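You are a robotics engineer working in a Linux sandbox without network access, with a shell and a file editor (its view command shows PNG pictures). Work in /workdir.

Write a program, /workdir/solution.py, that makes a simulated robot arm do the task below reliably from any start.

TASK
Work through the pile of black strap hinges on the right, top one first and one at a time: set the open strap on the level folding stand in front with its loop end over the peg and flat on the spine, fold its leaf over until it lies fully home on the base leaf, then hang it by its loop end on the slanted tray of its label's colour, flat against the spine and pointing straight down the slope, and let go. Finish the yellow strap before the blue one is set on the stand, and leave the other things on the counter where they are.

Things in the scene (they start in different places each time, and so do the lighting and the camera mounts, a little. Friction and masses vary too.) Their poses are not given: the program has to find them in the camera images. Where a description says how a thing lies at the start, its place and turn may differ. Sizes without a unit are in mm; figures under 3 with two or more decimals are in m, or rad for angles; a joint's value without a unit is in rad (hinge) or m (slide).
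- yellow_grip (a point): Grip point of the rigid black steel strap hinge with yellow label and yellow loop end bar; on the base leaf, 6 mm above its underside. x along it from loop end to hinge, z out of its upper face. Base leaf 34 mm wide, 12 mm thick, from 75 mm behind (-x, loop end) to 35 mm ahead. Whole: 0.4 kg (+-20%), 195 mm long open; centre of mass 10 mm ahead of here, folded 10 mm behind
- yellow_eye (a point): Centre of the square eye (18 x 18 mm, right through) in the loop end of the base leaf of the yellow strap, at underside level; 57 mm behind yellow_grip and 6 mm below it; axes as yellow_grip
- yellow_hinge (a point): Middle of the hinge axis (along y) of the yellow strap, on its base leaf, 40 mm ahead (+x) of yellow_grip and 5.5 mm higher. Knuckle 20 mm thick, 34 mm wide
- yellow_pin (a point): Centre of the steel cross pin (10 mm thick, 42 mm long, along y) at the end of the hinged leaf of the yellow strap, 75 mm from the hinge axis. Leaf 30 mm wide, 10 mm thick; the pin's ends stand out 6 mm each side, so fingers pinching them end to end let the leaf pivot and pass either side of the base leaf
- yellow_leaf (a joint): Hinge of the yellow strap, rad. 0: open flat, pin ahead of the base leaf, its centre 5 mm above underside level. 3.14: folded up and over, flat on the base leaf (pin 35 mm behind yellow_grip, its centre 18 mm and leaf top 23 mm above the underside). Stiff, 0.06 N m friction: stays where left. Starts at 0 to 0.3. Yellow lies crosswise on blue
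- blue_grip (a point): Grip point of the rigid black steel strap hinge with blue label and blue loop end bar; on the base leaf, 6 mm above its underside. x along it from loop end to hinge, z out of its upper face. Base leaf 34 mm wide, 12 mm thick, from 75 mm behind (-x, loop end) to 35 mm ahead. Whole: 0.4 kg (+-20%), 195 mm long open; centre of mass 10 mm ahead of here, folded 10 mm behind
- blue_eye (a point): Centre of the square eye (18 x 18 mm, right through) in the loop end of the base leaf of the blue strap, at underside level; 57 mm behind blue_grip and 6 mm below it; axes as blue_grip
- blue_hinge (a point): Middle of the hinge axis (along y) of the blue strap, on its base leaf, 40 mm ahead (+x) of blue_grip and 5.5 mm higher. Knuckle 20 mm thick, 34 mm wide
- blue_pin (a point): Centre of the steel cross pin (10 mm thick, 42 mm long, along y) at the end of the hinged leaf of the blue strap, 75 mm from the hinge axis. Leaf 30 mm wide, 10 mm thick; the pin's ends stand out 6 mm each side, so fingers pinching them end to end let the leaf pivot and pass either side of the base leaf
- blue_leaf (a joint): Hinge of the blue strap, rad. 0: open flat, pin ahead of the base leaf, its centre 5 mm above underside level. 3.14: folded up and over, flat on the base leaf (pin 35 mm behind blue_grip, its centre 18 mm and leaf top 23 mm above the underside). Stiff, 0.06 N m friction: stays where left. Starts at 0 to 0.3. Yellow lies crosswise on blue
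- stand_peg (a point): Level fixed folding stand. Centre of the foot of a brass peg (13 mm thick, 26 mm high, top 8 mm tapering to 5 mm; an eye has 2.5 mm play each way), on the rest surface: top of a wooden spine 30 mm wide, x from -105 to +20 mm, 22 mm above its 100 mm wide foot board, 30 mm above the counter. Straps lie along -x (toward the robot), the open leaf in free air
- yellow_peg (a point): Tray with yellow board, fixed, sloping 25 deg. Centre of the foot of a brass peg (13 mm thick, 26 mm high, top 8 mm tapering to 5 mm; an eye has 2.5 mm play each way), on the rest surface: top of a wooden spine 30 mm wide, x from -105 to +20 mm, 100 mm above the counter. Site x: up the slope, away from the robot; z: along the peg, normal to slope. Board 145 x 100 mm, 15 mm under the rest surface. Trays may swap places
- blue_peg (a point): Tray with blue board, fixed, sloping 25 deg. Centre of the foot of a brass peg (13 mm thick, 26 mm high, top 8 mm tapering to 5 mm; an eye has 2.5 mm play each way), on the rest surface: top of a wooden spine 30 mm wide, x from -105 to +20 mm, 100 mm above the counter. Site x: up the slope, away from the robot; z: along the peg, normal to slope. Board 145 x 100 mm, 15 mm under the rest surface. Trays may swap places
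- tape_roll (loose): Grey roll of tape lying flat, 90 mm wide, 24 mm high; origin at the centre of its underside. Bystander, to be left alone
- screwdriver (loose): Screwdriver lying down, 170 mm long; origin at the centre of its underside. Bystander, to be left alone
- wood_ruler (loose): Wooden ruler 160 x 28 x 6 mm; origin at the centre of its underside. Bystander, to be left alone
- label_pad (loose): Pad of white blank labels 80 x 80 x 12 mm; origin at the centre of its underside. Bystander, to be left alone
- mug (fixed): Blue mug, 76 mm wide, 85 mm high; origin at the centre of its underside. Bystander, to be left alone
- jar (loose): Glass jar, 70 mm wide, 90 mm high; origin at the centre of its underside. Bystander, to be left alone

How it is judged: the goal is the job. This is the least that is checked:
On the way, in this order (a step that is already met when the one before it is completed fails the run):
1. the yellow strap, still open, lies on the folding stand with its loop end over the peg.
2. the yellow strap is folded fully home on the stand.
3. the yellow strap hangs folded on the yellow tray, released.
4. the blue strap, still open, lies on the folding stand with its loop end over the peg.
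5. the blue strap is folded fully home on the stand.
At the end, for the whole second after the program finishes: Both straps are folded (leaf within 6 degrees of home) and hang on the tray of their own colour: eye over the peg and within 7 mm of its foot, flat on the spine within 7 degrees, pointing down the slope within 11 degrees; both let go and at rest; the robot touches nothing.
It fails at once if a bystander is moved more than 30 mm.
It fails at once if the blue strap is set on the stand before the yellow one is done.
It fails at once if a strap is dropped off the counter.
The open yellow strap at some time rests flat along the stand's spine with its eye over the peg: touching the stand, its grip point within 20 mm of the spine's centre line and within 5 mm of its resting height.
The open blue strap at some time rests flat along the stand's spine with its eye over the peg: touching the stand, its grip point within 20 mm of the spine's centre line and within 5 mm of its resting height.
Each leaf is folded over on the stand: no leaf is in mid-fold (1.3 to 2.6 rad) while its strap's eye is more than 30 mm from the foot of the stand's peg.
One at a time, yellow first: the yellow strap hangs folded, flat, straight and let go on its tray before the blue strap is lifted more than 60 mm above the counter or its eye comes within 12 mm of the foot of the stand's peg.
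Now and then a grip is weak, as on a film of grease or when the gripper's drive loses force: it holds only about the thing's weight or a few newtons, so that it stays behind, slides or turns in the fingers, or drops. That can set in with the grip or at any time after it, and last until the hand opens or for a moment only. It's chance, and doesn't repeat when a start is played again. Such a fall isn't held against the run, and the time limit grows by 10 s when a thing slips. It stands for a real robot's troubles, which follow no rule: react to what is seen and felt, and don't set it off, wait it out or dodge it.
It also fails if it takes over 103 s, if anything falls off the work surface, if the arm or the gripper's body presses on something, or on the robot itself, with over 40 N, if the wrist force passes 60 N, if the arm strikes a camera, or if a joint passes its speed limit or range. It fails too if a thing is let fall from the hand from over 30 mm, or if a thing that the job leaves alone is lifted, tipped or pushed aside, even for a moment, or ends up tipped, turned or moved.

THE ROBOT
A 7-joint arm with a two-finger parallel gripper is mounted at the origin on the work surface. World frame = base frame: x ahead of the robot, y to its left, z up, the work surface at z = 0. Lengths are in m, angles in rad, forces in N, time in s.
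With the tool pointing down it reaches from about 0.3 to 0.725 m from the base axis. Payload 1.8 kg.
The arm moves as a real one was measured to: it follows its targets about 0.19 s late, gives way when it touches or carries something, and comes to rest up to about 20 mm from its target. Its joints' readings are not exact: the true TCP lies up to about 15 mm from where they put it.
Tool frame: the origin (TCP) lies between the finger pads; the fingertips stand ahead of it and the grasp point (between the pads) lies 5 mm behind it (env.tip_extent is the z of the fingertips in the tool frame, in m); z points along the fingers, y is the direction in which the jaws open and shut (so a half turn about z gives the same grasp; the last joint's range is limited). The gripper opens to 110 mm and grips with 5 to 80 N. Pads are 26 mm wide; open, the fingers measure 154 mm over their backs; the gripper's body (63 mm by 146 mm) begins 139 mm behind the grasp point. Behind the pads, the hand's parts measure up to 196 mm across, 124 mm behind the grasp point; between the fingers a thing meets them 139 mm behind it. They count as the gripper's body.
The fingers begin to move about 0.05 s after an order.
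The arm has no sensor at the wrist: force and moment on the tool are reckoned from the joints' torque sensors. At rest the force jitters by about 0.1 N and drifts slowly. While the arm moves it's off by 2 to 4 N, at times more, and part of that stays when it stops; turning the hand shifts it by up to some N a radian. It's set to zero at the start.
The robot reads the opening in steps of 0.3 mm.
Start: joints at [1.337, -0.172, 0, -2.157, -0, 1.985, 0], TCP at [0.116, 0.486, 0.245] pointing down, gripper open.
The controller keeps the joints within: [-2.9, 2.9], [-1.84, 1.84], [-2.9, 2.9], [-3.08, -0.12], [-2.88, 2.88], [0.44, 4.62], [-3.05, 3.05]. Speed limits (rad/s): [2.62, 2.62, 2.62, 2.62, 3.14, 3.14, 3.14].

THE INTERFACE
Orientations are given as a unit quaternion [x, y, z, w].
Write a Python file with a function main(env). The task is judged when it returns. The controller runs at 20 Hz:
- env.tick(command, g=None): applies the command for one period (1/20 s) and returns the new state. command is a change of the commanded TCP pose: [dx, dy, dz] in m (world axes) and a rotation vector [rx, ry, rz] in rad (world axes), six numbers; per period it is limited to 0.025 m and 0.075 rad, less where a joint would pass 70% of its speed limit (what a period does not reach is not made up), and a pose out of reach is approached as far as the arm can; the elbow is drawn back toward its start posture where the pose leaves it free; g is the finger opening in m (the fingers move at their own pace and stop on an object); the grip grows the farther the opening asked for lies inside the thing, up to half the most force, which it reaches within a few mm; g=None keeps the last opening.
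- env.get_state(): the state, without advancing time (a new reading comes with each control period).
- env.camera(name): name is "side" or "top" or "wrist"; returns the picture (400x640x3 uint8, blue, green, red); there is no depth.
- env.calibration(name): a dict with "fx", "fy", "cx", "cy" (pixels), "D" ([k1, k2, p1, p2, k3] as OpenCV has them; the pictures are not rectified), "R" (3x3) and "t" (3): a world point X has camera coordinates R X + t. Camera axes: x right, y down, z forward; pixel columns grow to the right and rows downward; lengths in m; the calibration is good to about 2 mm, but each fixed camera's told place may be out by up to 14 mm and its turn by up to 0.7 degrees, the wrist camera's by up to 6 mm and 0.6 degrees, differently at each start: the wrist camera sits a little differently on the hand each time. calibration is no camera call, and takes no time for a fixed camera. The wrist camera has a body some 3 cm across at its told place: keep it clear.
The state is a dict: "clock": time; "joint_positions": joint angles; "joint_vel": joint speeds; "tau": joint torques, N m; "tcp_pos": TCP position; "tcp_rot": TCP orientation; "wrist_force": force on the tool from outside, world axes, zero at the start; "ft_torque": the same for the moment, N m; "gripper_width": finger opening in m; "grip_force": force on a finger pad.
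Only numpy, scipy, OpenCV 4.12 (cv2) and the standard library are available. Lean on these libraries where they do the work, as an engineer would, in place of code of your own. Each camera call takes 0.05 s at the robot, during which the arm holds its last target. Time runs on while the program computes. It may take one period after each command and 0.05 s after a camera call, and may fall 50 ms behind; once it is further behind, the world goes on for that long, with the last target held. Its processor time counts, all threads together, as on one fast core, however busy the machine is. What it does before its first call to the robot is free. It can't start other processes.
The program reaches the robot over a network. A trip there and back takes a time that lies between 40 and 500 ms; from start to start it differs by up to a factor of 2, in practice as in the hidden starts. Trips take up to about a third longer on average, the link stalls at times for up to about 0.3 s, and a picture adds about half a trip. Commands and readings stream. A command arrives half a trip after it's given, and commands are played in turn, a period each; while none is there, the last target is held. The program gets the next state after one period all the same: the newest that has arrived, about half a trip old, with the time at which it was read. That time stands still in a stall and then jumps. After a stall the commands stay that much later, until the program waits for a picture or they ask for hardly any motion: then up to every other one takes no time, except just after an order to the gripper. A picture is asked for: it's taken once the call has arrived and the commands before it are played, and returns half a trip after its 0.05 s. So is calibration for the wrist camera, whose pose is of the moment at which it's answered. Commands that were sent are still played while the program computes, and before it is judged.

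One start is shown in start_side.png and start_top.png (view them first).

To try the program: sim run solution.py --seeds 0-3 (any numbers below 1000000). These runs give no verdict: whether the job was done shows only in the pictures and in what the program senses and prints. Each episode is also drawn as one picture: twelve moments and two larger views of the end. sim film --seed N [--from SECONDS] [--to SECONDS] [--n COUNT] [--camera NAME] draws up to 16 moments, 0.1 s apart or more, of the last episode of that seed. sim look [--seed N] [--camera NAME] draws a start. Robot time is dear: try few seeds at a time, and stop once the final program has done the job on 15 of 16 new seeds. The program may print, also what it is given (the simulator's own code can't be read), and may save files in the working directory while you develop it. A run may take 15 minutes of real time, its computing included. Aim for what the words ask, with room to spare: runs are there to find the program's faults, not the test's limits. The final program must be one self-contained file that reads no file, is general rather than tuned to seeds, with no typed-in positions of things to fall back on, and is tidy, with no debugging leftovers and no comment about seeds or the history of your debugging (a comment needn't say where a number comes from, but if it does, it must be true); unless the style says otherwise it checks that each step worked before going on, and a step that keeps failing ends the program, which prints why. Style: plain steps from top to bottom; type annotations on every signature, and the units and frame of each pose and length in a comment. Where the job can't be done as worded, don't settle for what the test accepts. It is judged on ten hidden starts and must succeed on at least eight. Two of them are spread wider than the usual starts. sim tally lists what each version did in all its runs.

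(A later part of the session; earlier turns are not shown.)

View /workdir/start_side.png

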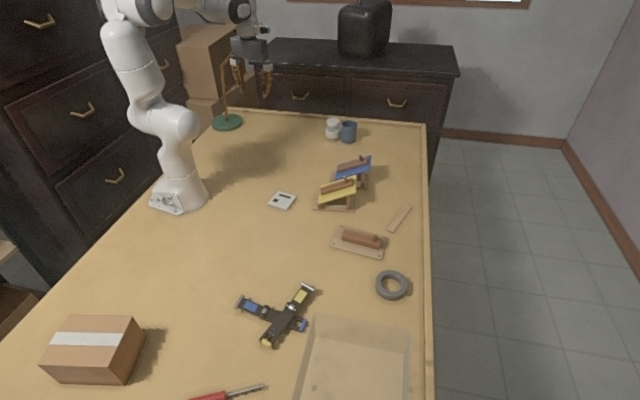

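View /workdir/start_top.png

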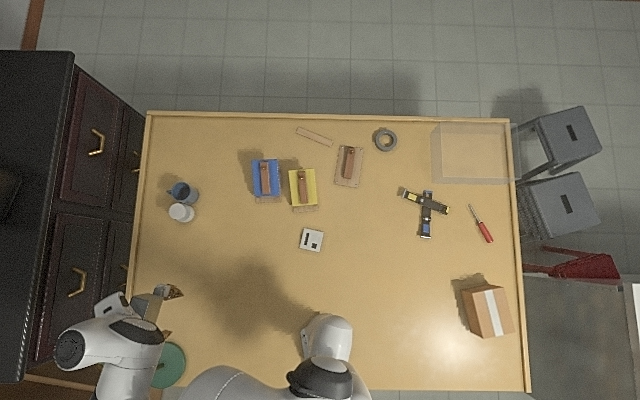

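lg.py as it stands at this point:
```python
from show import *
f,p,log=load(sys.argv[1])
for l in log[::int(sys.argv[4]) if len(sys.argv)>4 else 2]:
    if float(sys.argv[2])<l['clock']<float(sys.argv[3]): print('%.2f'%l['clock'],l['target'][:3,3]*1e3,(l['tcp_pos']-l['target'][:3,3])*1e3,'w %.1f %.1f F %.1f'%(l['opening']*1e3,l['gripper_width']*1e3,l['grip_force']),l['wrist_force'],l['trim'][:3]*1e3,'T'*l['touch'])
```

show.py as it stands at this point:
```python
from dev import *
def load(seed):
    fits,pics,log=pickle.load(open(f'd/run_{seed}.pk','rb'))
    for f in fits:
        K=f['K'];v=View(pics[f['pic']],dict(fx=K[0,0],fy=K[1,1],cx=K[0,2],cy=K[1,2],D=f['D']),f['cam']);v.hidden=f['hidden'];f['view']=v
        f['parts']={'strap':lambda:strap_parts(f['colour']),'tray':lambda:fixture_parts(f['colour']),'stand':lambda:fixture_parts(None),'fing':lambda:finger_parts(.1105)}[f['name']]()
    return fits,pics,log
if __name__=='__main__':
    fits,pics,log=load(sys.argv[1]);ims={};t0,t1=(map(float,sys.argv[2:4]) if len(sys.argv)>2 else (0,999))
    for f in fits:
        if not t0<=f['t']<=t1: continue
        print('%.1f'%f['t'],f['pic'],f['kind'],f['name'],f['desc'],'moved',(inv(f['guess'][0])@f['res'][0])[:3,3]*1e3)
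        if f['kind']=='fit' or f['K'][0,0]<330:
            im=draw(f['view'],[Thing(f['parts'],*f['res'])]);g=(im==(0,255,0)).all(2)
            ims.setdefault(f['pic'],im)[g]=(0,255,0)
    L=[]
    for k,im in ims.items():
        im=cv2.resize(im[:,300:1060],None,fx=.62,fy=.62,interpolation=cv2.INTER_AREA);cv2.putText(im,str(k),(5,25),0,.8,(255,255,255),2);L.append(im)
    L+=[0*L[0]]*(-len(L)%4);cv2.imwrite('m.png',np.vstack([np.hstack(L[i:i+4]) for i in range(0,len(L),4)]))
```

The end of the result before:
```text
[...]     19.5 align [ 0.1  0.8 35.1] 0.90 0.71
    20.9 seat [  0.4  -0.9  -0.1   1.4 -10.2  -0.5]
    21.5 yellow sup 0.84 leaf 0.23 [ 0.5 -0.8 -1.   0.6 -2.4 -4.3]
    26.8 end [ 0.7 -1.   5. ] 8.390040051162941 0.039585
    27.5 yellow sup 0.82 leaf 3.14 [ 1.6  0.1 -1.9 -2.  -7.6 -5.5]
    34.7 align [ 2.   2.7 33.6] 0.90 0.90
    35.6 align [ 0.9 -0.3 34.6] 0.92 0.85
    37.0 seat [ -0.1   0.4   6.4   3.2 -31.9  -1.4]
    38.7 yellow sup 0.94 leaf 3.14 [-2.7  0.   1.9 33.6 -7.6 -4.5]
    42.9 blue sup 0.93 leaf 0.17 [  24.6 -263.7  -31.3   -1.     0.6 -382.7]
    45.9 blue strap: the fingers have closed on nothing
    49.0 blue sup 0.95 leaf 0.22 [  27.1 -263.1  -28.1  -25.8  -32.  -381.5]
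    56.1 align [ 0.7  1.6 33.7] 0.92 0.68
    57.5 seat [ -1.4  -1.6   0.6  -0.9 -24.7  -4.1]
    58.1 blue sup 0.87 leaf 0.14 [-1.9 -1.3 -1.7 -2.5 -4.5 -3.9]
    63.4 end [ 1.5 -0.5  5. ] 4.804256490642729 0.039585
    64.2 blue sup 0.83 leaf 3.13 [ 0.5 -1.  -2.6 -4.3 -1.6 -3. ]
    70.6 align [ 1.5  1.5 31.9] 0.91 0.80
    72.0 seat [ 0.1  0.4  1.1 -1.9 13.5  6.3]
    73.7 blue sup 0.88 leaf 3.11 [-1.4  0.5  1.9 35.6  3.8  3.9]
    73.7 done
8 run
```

```bash
cd /workdir; python3 lg.py 9 38.6 40.1 1;python3 lg.py 11 44.6 46.1 1; python3 show.py 6 39 48; cp m.png m2.png; python3 show.py 7 14 19; python3 -c "
import cv2,numpy as np
cv2.imwrite('m.png',np.vstack([cv2.imread('m2.png'),cv2.imread('m.png')]))"; ls -t pics | head -3
```

View /workdir/m.png

```text
38.63 [ 508.7 -308.9   18.6] [-0.8  1.7 15.2] w 54.0 54.1 F 0.0 [-2.3 -2.4 -1.6] [-0.2 -0.7 -1.1] T
38.69 [ 508.7 -308.9   18.5] [-0.6  2.2 11.6] w 54.0 54.1 F 0.0 [-2.6 -1.9 -1.2] [-0.2 -0.7 -1.1] T
38.73 [ 508.7 -308.9   18.5] [-0.6  2.4  9. ] w 54.0 54.1 F 0.0 [-3.  -3.  -1.1] [-0.2 -0.7 -1.1] T
38.79 [ 508.7 -308.9   18.5] [-1.1  2.   5.8] w 54.0 54.1 F 0.0 [-2.8 -3.  -0.7] [-0.2 -0.7 -1.1] T
38.84 [ 508.7 -308.9   18.5] [-1.7  1.3  3.5] w 54.0 54.1 F 0.0 [-1.9 -1.3 -1.8] [-0.2 -0.7 -1.1] T
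38.89 [ 508.7 -308.9   18.5] [-2.1  0.9  1.6] w 54.0 54.1 F 0.0 [-2.1 -1.4 -1.8] [-0.2 -0.7 -1.1] T
38.94 [ 508.7 -308.9   18.5] [-2.3  0.8  0.2] w 54.0 54.1 F 1.0 [-2.5 -1.7 -0.2] [-0.2 -0.7 -1.1] T
38.98 [ 508.7 -308.9   18.5] [-2.1  0.8 -0.1] w 54.0 54.1 F 1.9 [-3.4 -1.2  2.6] [-0.2 -0.7 -1.1] T
39.04 [ 508.7 -308.9   18.5] [-2.1  0.7  0.2] w 54.0 54.1 F 0.9 [-2.5 -1.2  0.9] [-0.2 -0.7 -1.1] T
39.09 [ 508.7 -308.9   18.5] [-2.1  0.7  0.2] w 20.0 54.1 F 0.8 [-2.5 -1.2  0.9] [-0.2 -0.7 -1.1] T
39.14 [ 508.7 -308.9   18.5] [-2.1  0.7  0.1] w 20.0 54.1 F 1.2 [-2.  -1.2  1.1] [-0.2 -0.7 -1.1] T
39.17 [ 508.7 -308.9   18.5] [-2.1  0.7  0.1] w 20.0 54.1 F 1.2 [-2.3 -1.4  1.5] [-0.2 -0.7 -1.1] T
39.24 [ 508.7 -308.9   18.5] [-2.1  0.7  0.1] w 20.0 54.1 F 1.0 [-2.1 -1.7  1. ] [-0.2 -0.7 -1.1] T
39.28 [ 508.7 -308.9   18.5] [-1.8  0.3  0.2] w 20.0 47.2 F 0.3 [-0.9 -2.3 -0. ] [-0.2 -0.7 -1.1] T
39.32 [ 508.7 -308.9   18.5] [-1.6  0.1  0.2] w 20.0 37.1 F 0.1 [-1.1 -2.6 -0.7] [-0.2 -0.7 -1.1] T
39.39 [ 508.7 -308.9   18.5] [-1.5  0.1  0. ] w 20.0 31.7 F 40.1 [-2.  -2.4  1.9] [-0.2 -0.7 -1.1] T
39.44 [ 508.7 -308.9   18.5] [-1.5  0.1  0. ] w 20.0 31.7 F 40.1 [-1.7 -2.5  1.3] [-0.2 -0.7 -1.1] T
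39.48 [ 508.7 -308.9   18.5] [-1.5  0.1  0. ] w 20.0 31.7 F 40.1 [-1.8 -2.4  1.4] [-0.2 -0.7 -1.1] T
39.52 [ 508.7 -308.9   20.7] [-1.5  0.1 -2.2] w 20.0 30.6 F 32.5 [-1.8 -2.6  0.6] [-0.1 -0.7 -1.1] 
39.58 [ 508.7 -308.9   26.6] [-1.5  0.1 -8.1] w 20.0 31.4 F 21.2 [-2.  -2.5  1.2] [-0.  -0.7 -1.1] 
39.64 [ 508.7 -308.9   34.7] [ -1.5   0.1 -16.2] w 20.0 31.4 F 20.6 [-2.1 -2.5  1.2] [-0.  -0.7 -1.1] 
39.68 [ 508.7 -308.9   44.1] [ -1.5   0.1 -25.6] w 20.0 31.4 F 20.6 [-2.1 -2.5  1.2] [ 0.  -0.7 -1.1] 
39.73 [ 508.7 -308.9   53.7] [ -1.5   0.1 -35.2] w 20.0 31.4 F 20.6 [-1.6 -2.8 -1. ] [ 0.  -0.7 -1.1] 
39.79 [ 508.7 -308.9   63. ] [ -1.2  -0.  -43.2] w 20.0 31.4 F 20.6 [-2.8 -2.6 -5.1] [ 0.  -0.7 -1.1] 
39.82 [ 508.9 -308.5   71.2] [ -1.2  -0.5 -50. ] w 20.0 31.1 F 20.6 [-4.1 -2.9 -4.9] [ 0.  -0.7 -1.1] 
39.88 [ 510.5 -304.4   78.1] [ -1.7  -4.6 -50.6] w 20.0 28.7 F 20.3 [-4.8 -2.1 -5.6] [ 0.  -0.7 -1.1] 
39.94 [ 513.5 -296.8   83.4] [ -2.1 -13.8 -47.5] w 20.0 22.7 F 0.0 [-2.7 -2.8 -1.9] [ 0.  -0.7 -1.1] 
39.98 [ 513.5 -296.8   85.7] [ -0.4 -14.4 -42.9] w 62.0 21.0 F 0.0 [-1.8 -2.6 -1.2] [ 0.  -0.7 -1.1] 
40.04 [ 513.5 -296.8   91.9] [  1.3 -14.8 -38.9] w 62.0 20.2 F 0.0 [-2.3 -3.  -1.8] [ 0.  -0.7 -1.1] 
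40.09 [ 513.5 -296.8  100.9] [  2.4 -14.5 -39.3] w 62.0 20.2 F 0.0 [-3.2 -5.  -0.7] [ 0.  -0.7 -1.1] 
44.61 [ 466.5 -358.7   18.4] [-1.6  0.6  2.2] w 54.0 54.1 F 0.0 [-1.5  2.3  0.8] [-0.2 -1.2 -1.2] T
44.65 [ 466.5 -358.7   18.4] [-1.8  0.3  0.7] w 54.0 54.1 F 0.0 [-0.6  2.4 -0.1] [-0.2 -1.2 -1.2] T
44.69 [ 466.5 -358.7   18.4] [-1.8  0.2 -0.5] w 54.0 54.1 F 2.6 [-1.   2.8  4.1] [-0.2 -1.2 -1.2] T
44.69 [ 466.5 -358.7   18.4] [-1.8  0.2 -0.5] w 54.0 54.1 F 2.6 [-1.   2.8  4.1] [-0.2 -1.2 -1.2] T
44.69 [ 466.5 -358.7   18.4] [-1.8  0.2 -0.5] w 54.0 54.1 F 2.6 [-1.   2.8  4.1] [-0.2 -1.2 -1.2] T
44.86 [ 466.5 -358.7   18.4] [-1.7  0.2 -0.5] w 54.0 54.1 F 2.1 [-1.6  3.   4.1] [-0.2 -1.2 -1.2] T
44.88 [ 466.5 -358.7   18.4] [-1.7  0.2 -0.4] w 20.0 54.1 F 1.9 [-1.7  3.   3.8] [-0.2 -1.2 -1.2] T
44.95 [ 466.5 -358.7   18.4] [-1.7  0.1 -0.3] w 20.0 54.1 F 1.7 [-1.8  2.9  3.3] [-0.2 -1.2 -1.2] T
45.00 [ 466.5 -358.7   18.4] [-1.7  0.2 -0.4] w 20.0 54.1 F 1.9 [-1.7  2.7  3.3] [-0.2 -1.2 -1.2] T
45.03 [ 466.5 -358.7   18.4] [-1.7  0.1 -0.3] w 20.0 54.1 F 1.7 [-1.9  2.8  3.1] [-0.2 -1.2 -1.2] T
45.10 [ 466.5 -358.7   18.4] [-1.6  0.1 -0.1] w 20.0 54.1 F 1.0 [-1.6  2.7  1.4] [-0.2 -1.2 -1.2] T
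45.16 [ 466.5 -358.7   18.4] [-1.6  0.1 -0.1] w 20.0 53.5 F 0.9 [-2.   2.1  0.9] [-0.2 -1.2 -1.2] T
45.20 [ 466.5 -358.7   18.4] [-1.6 -0.3 -0.1] w 20.0 44.8 F 0.5 [-1.6  1.5  0.3] [-0.2 -1.2 -1.2] T
45.25 [ 466.5 -358.7   18.4] [-1.6 -0.8 -0.1] w 20.0 31.7 F 40.0 [-1.   2.1  1.2] [-0.2 -1.2 -1.2] T
45.31 [ 466.5 -358.7   18.4] [-1.6 -0.9 -0.1] w 20.0 31.7 F 40.3 [-1.6  1.8  1. ] [-0.2 -1.2 -1.2] T
45.35 [ 466.5 -358.7   18.4] [-1.6 -0.9 -0.2] w 20.0 31.7 F 40.3 [-1.6  1.6  1.1] [-0.2 -1.2 -1.2] T
45.40 [ 466.5 -358.7   20.6] [-1.6 -0.9 -2.4] w 20.0 31.7 F 40.3 [-1.6  1.8  0.8] [-0.2 -1.1 -1.2] 
45.45 [ 466.5 -358.7   26.5] [-1.6 -0.9 -8.3] w 20.0 30.6 F 31.7 [-1.7  1.5  1.1] [-0.1 -1.1 -1.2] 
45.49 [ 466.5 -358.7   34.6] [ -1.6  -0.9 -16.4] w 20.0 30.6 F 30.5 [-1.6  1.3  0.5] [-0.1 -1.1 -1.2] 
45.54 [ 466.5 -358.7   44. ] [ -1.6  -0.9 -25.8] w 20.0 30.8 F 30.3 [-1.8  1.4  0.7] [-0.1 -1.1 -1.2] 
45.61 [ 466.5 -358.7   53.6] [ -1.6  -0.9 -35.5] w 20.0 30.8 F 30.3 [-1.7  1.2  0.7] [-0.  -1.1 -1.2] 
45.66 [ 466.5 -358.7   62.9] [ -1.6  -0.9 -44.7] w 20.0 30.8 F 30.3 [-1.7  1.3  0.7] [-0.  -1.1 -1.1] 
45.71 [ 466.4 -358.2   71.1] [ -1.4  -1.5 -52.7] w 20.0 30.6 F 30.2 [-1.5  0.6 -4. ] [-0.  -1.1 -1.1] 
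45.75 [ 465.8 -353.9   78. ] [ -0.6  -5.8 -58.6] w 20.0 30.6 F 30.3 [-2.7  2.  -4.8] [-0.  -1.1 -1.1] 
45.80 [ 464.5 -345.8   83.3] [  1.  -14.  -60.8] w 20.0 29.8 F 30.3 [-1.8  3.2 -4.2] [-0.  -1.1 -1.1] 
45.85 [ 462.9 -334.6   87. ] [  3.7 -25.6 -59.2] w 20.0 26.8 F 19.9 [-3.4  0.2 -3.1] [-0.  -1.1 -1.1] 
45.88 [ 460.8 -320.9   89.1] [  6.7 -40.4 -56.8] w 20.0 23.2 F 0.0 [-1.6  2.3 -0.8] [-0.  -1.1 -1.1] 
45.88 [ 460.8 -320.9   91.4] [  6.7 -40.4 -59.1] w 62.0 23.2 F 0.0 [-1.6  2.3 -0.8] [-0.  -1.  -1.1] 
46.00 [ 460.8 -320.9   97.5] [ 10.9 -42.3 -45.4] w 62.0 20.2 F 0.0 [-1.6  3.6 -0.6] [-0.  -1.  -1.1] 
46.05 [ 460.8 -320.9  106.5] [ 12.  -42.2 -45.4] w 62.0 20.2 F 0.0 [-0.3  0.8  0.3] [-0.  -1.  -1.1] 
39.5 15 search strap [ 481.3 -316.9    6. ] [165.   0.   0.] leaf 0.15 sup 0.76 moved [2.8 4.9 0. ]
39.5 15 fit strap [ 481.3 -316.     9. ] [166.7   0.2   0.2] leaf 0.01 sup 0.92 moved [ 0.2 -0.9  3. ]
44.2 16 fit strap [641.3 -49.1  83.7] [-169.4   -0.2   -0.2] leaf 0.03 sup 0.91 moved [-0.9 -0.2 -0.3]
44.2 16 search stand [724.8 -34.1  35.5] [10.3 -0.  -0.1] leaf 0.00 sup 0.33 moved [-0.  0.  0.]
44.2 16 fit stand [724.4 -32.6  35.2] [10.2 -0.  -0.2] leaf 0.00 sup 0.46 moved [-0.1  1.6 -0.3]
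45.5 17 fit strap [669.6 -43.   74.7] [-169.5    0.6    0.3] leaf 0.04 sup 0.90 moved [ 0.4  0.1 -0.4]
45.5 17 fit stand [724.9 -32.8  35.2] [10.1 -0.  -0.2] leaf 0.00 sup 0.23 moved [ 0.4 -0.3 -0. ]
46.9 18 fit strap [669.9 -43.7  40.7] [-169.5    0.9    0.5] leaf 0.04 sup 0.85 moved [-0.7 -0.1  1.6]
46.9 18 fit stand [725.  -33.7  35.4] [10.3 -0.  -0.2] leaf 0.00 sup 0.63 moved [ 0.  -0.9  0.1]
47.5 19 search strap [668.9 -43.9  41.3] [-169.7    0.     0.2] leaf 0.04 sup 0.73 moved [-0.  0.  0.]
47.5 19 fit strap [669.4 -43.7  40. ] [-169.4    0.6    0.4] leaf 0.04 sup 0.90 moved [-0.5 -0.1 -1.3]
15.2 6 fit strap [570.8 -18.3  82.5] [178.9   0.3   0.2] leaf 0.19 sup 0.92 moved [1.6 0.1 1.5]
15.2 6 search stand [657.9 -18.5  31.3] [-1.2  0.1 -0.4] leaf 0.00 sup 0.27 moved [-0.1  3.   0. ]
15.2 6 fit stand [657.7 -18.8  31.2] [-1.4  0.1 -0.4] leaf 0.00 sup 0.56 moved [-0.2 -0.3 -0. ]
16.5 7 fit strap [602.  -16.2  71.9] [179.2   0.6   0.1] leaf 0.19 sup 0.88 moved [ 0.4 -0.  -0.3]
16.5 7 fit stand [657.7 -17.1  31.1] [-1.5  0.1 -0.5] leaf 0.00 sup 0.34 moved [ 0.   1.7 -0.1]
17.9 8 fit strap [601.1 -14.7  38.4] [179.    0.8   0.3] leaf 0.20 sup 0.89 moved [-0.1 -0.1  0.3]
17.9 8 fit stand [657. -18.  32.] [-1.5  0.  -0.5] leaf 0.00 sup 0.71 moved [-0.7 -0.9  0.9]
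18.6 9 search strap [600.  -14.4  38.1] [178.5  -0.    0.5] leaf 0.20 sup 0.66 moved [ 0.1 -2.   0. ]
18.6 9 fit strap [600.9 -14.6  37.8] [178.9   0.3   0.5] leaf 0.19 sup 0.91 moved [-0.9  0.1 -0.3]
film_45_11.png
film_45_10.png
film_45_9.png
```

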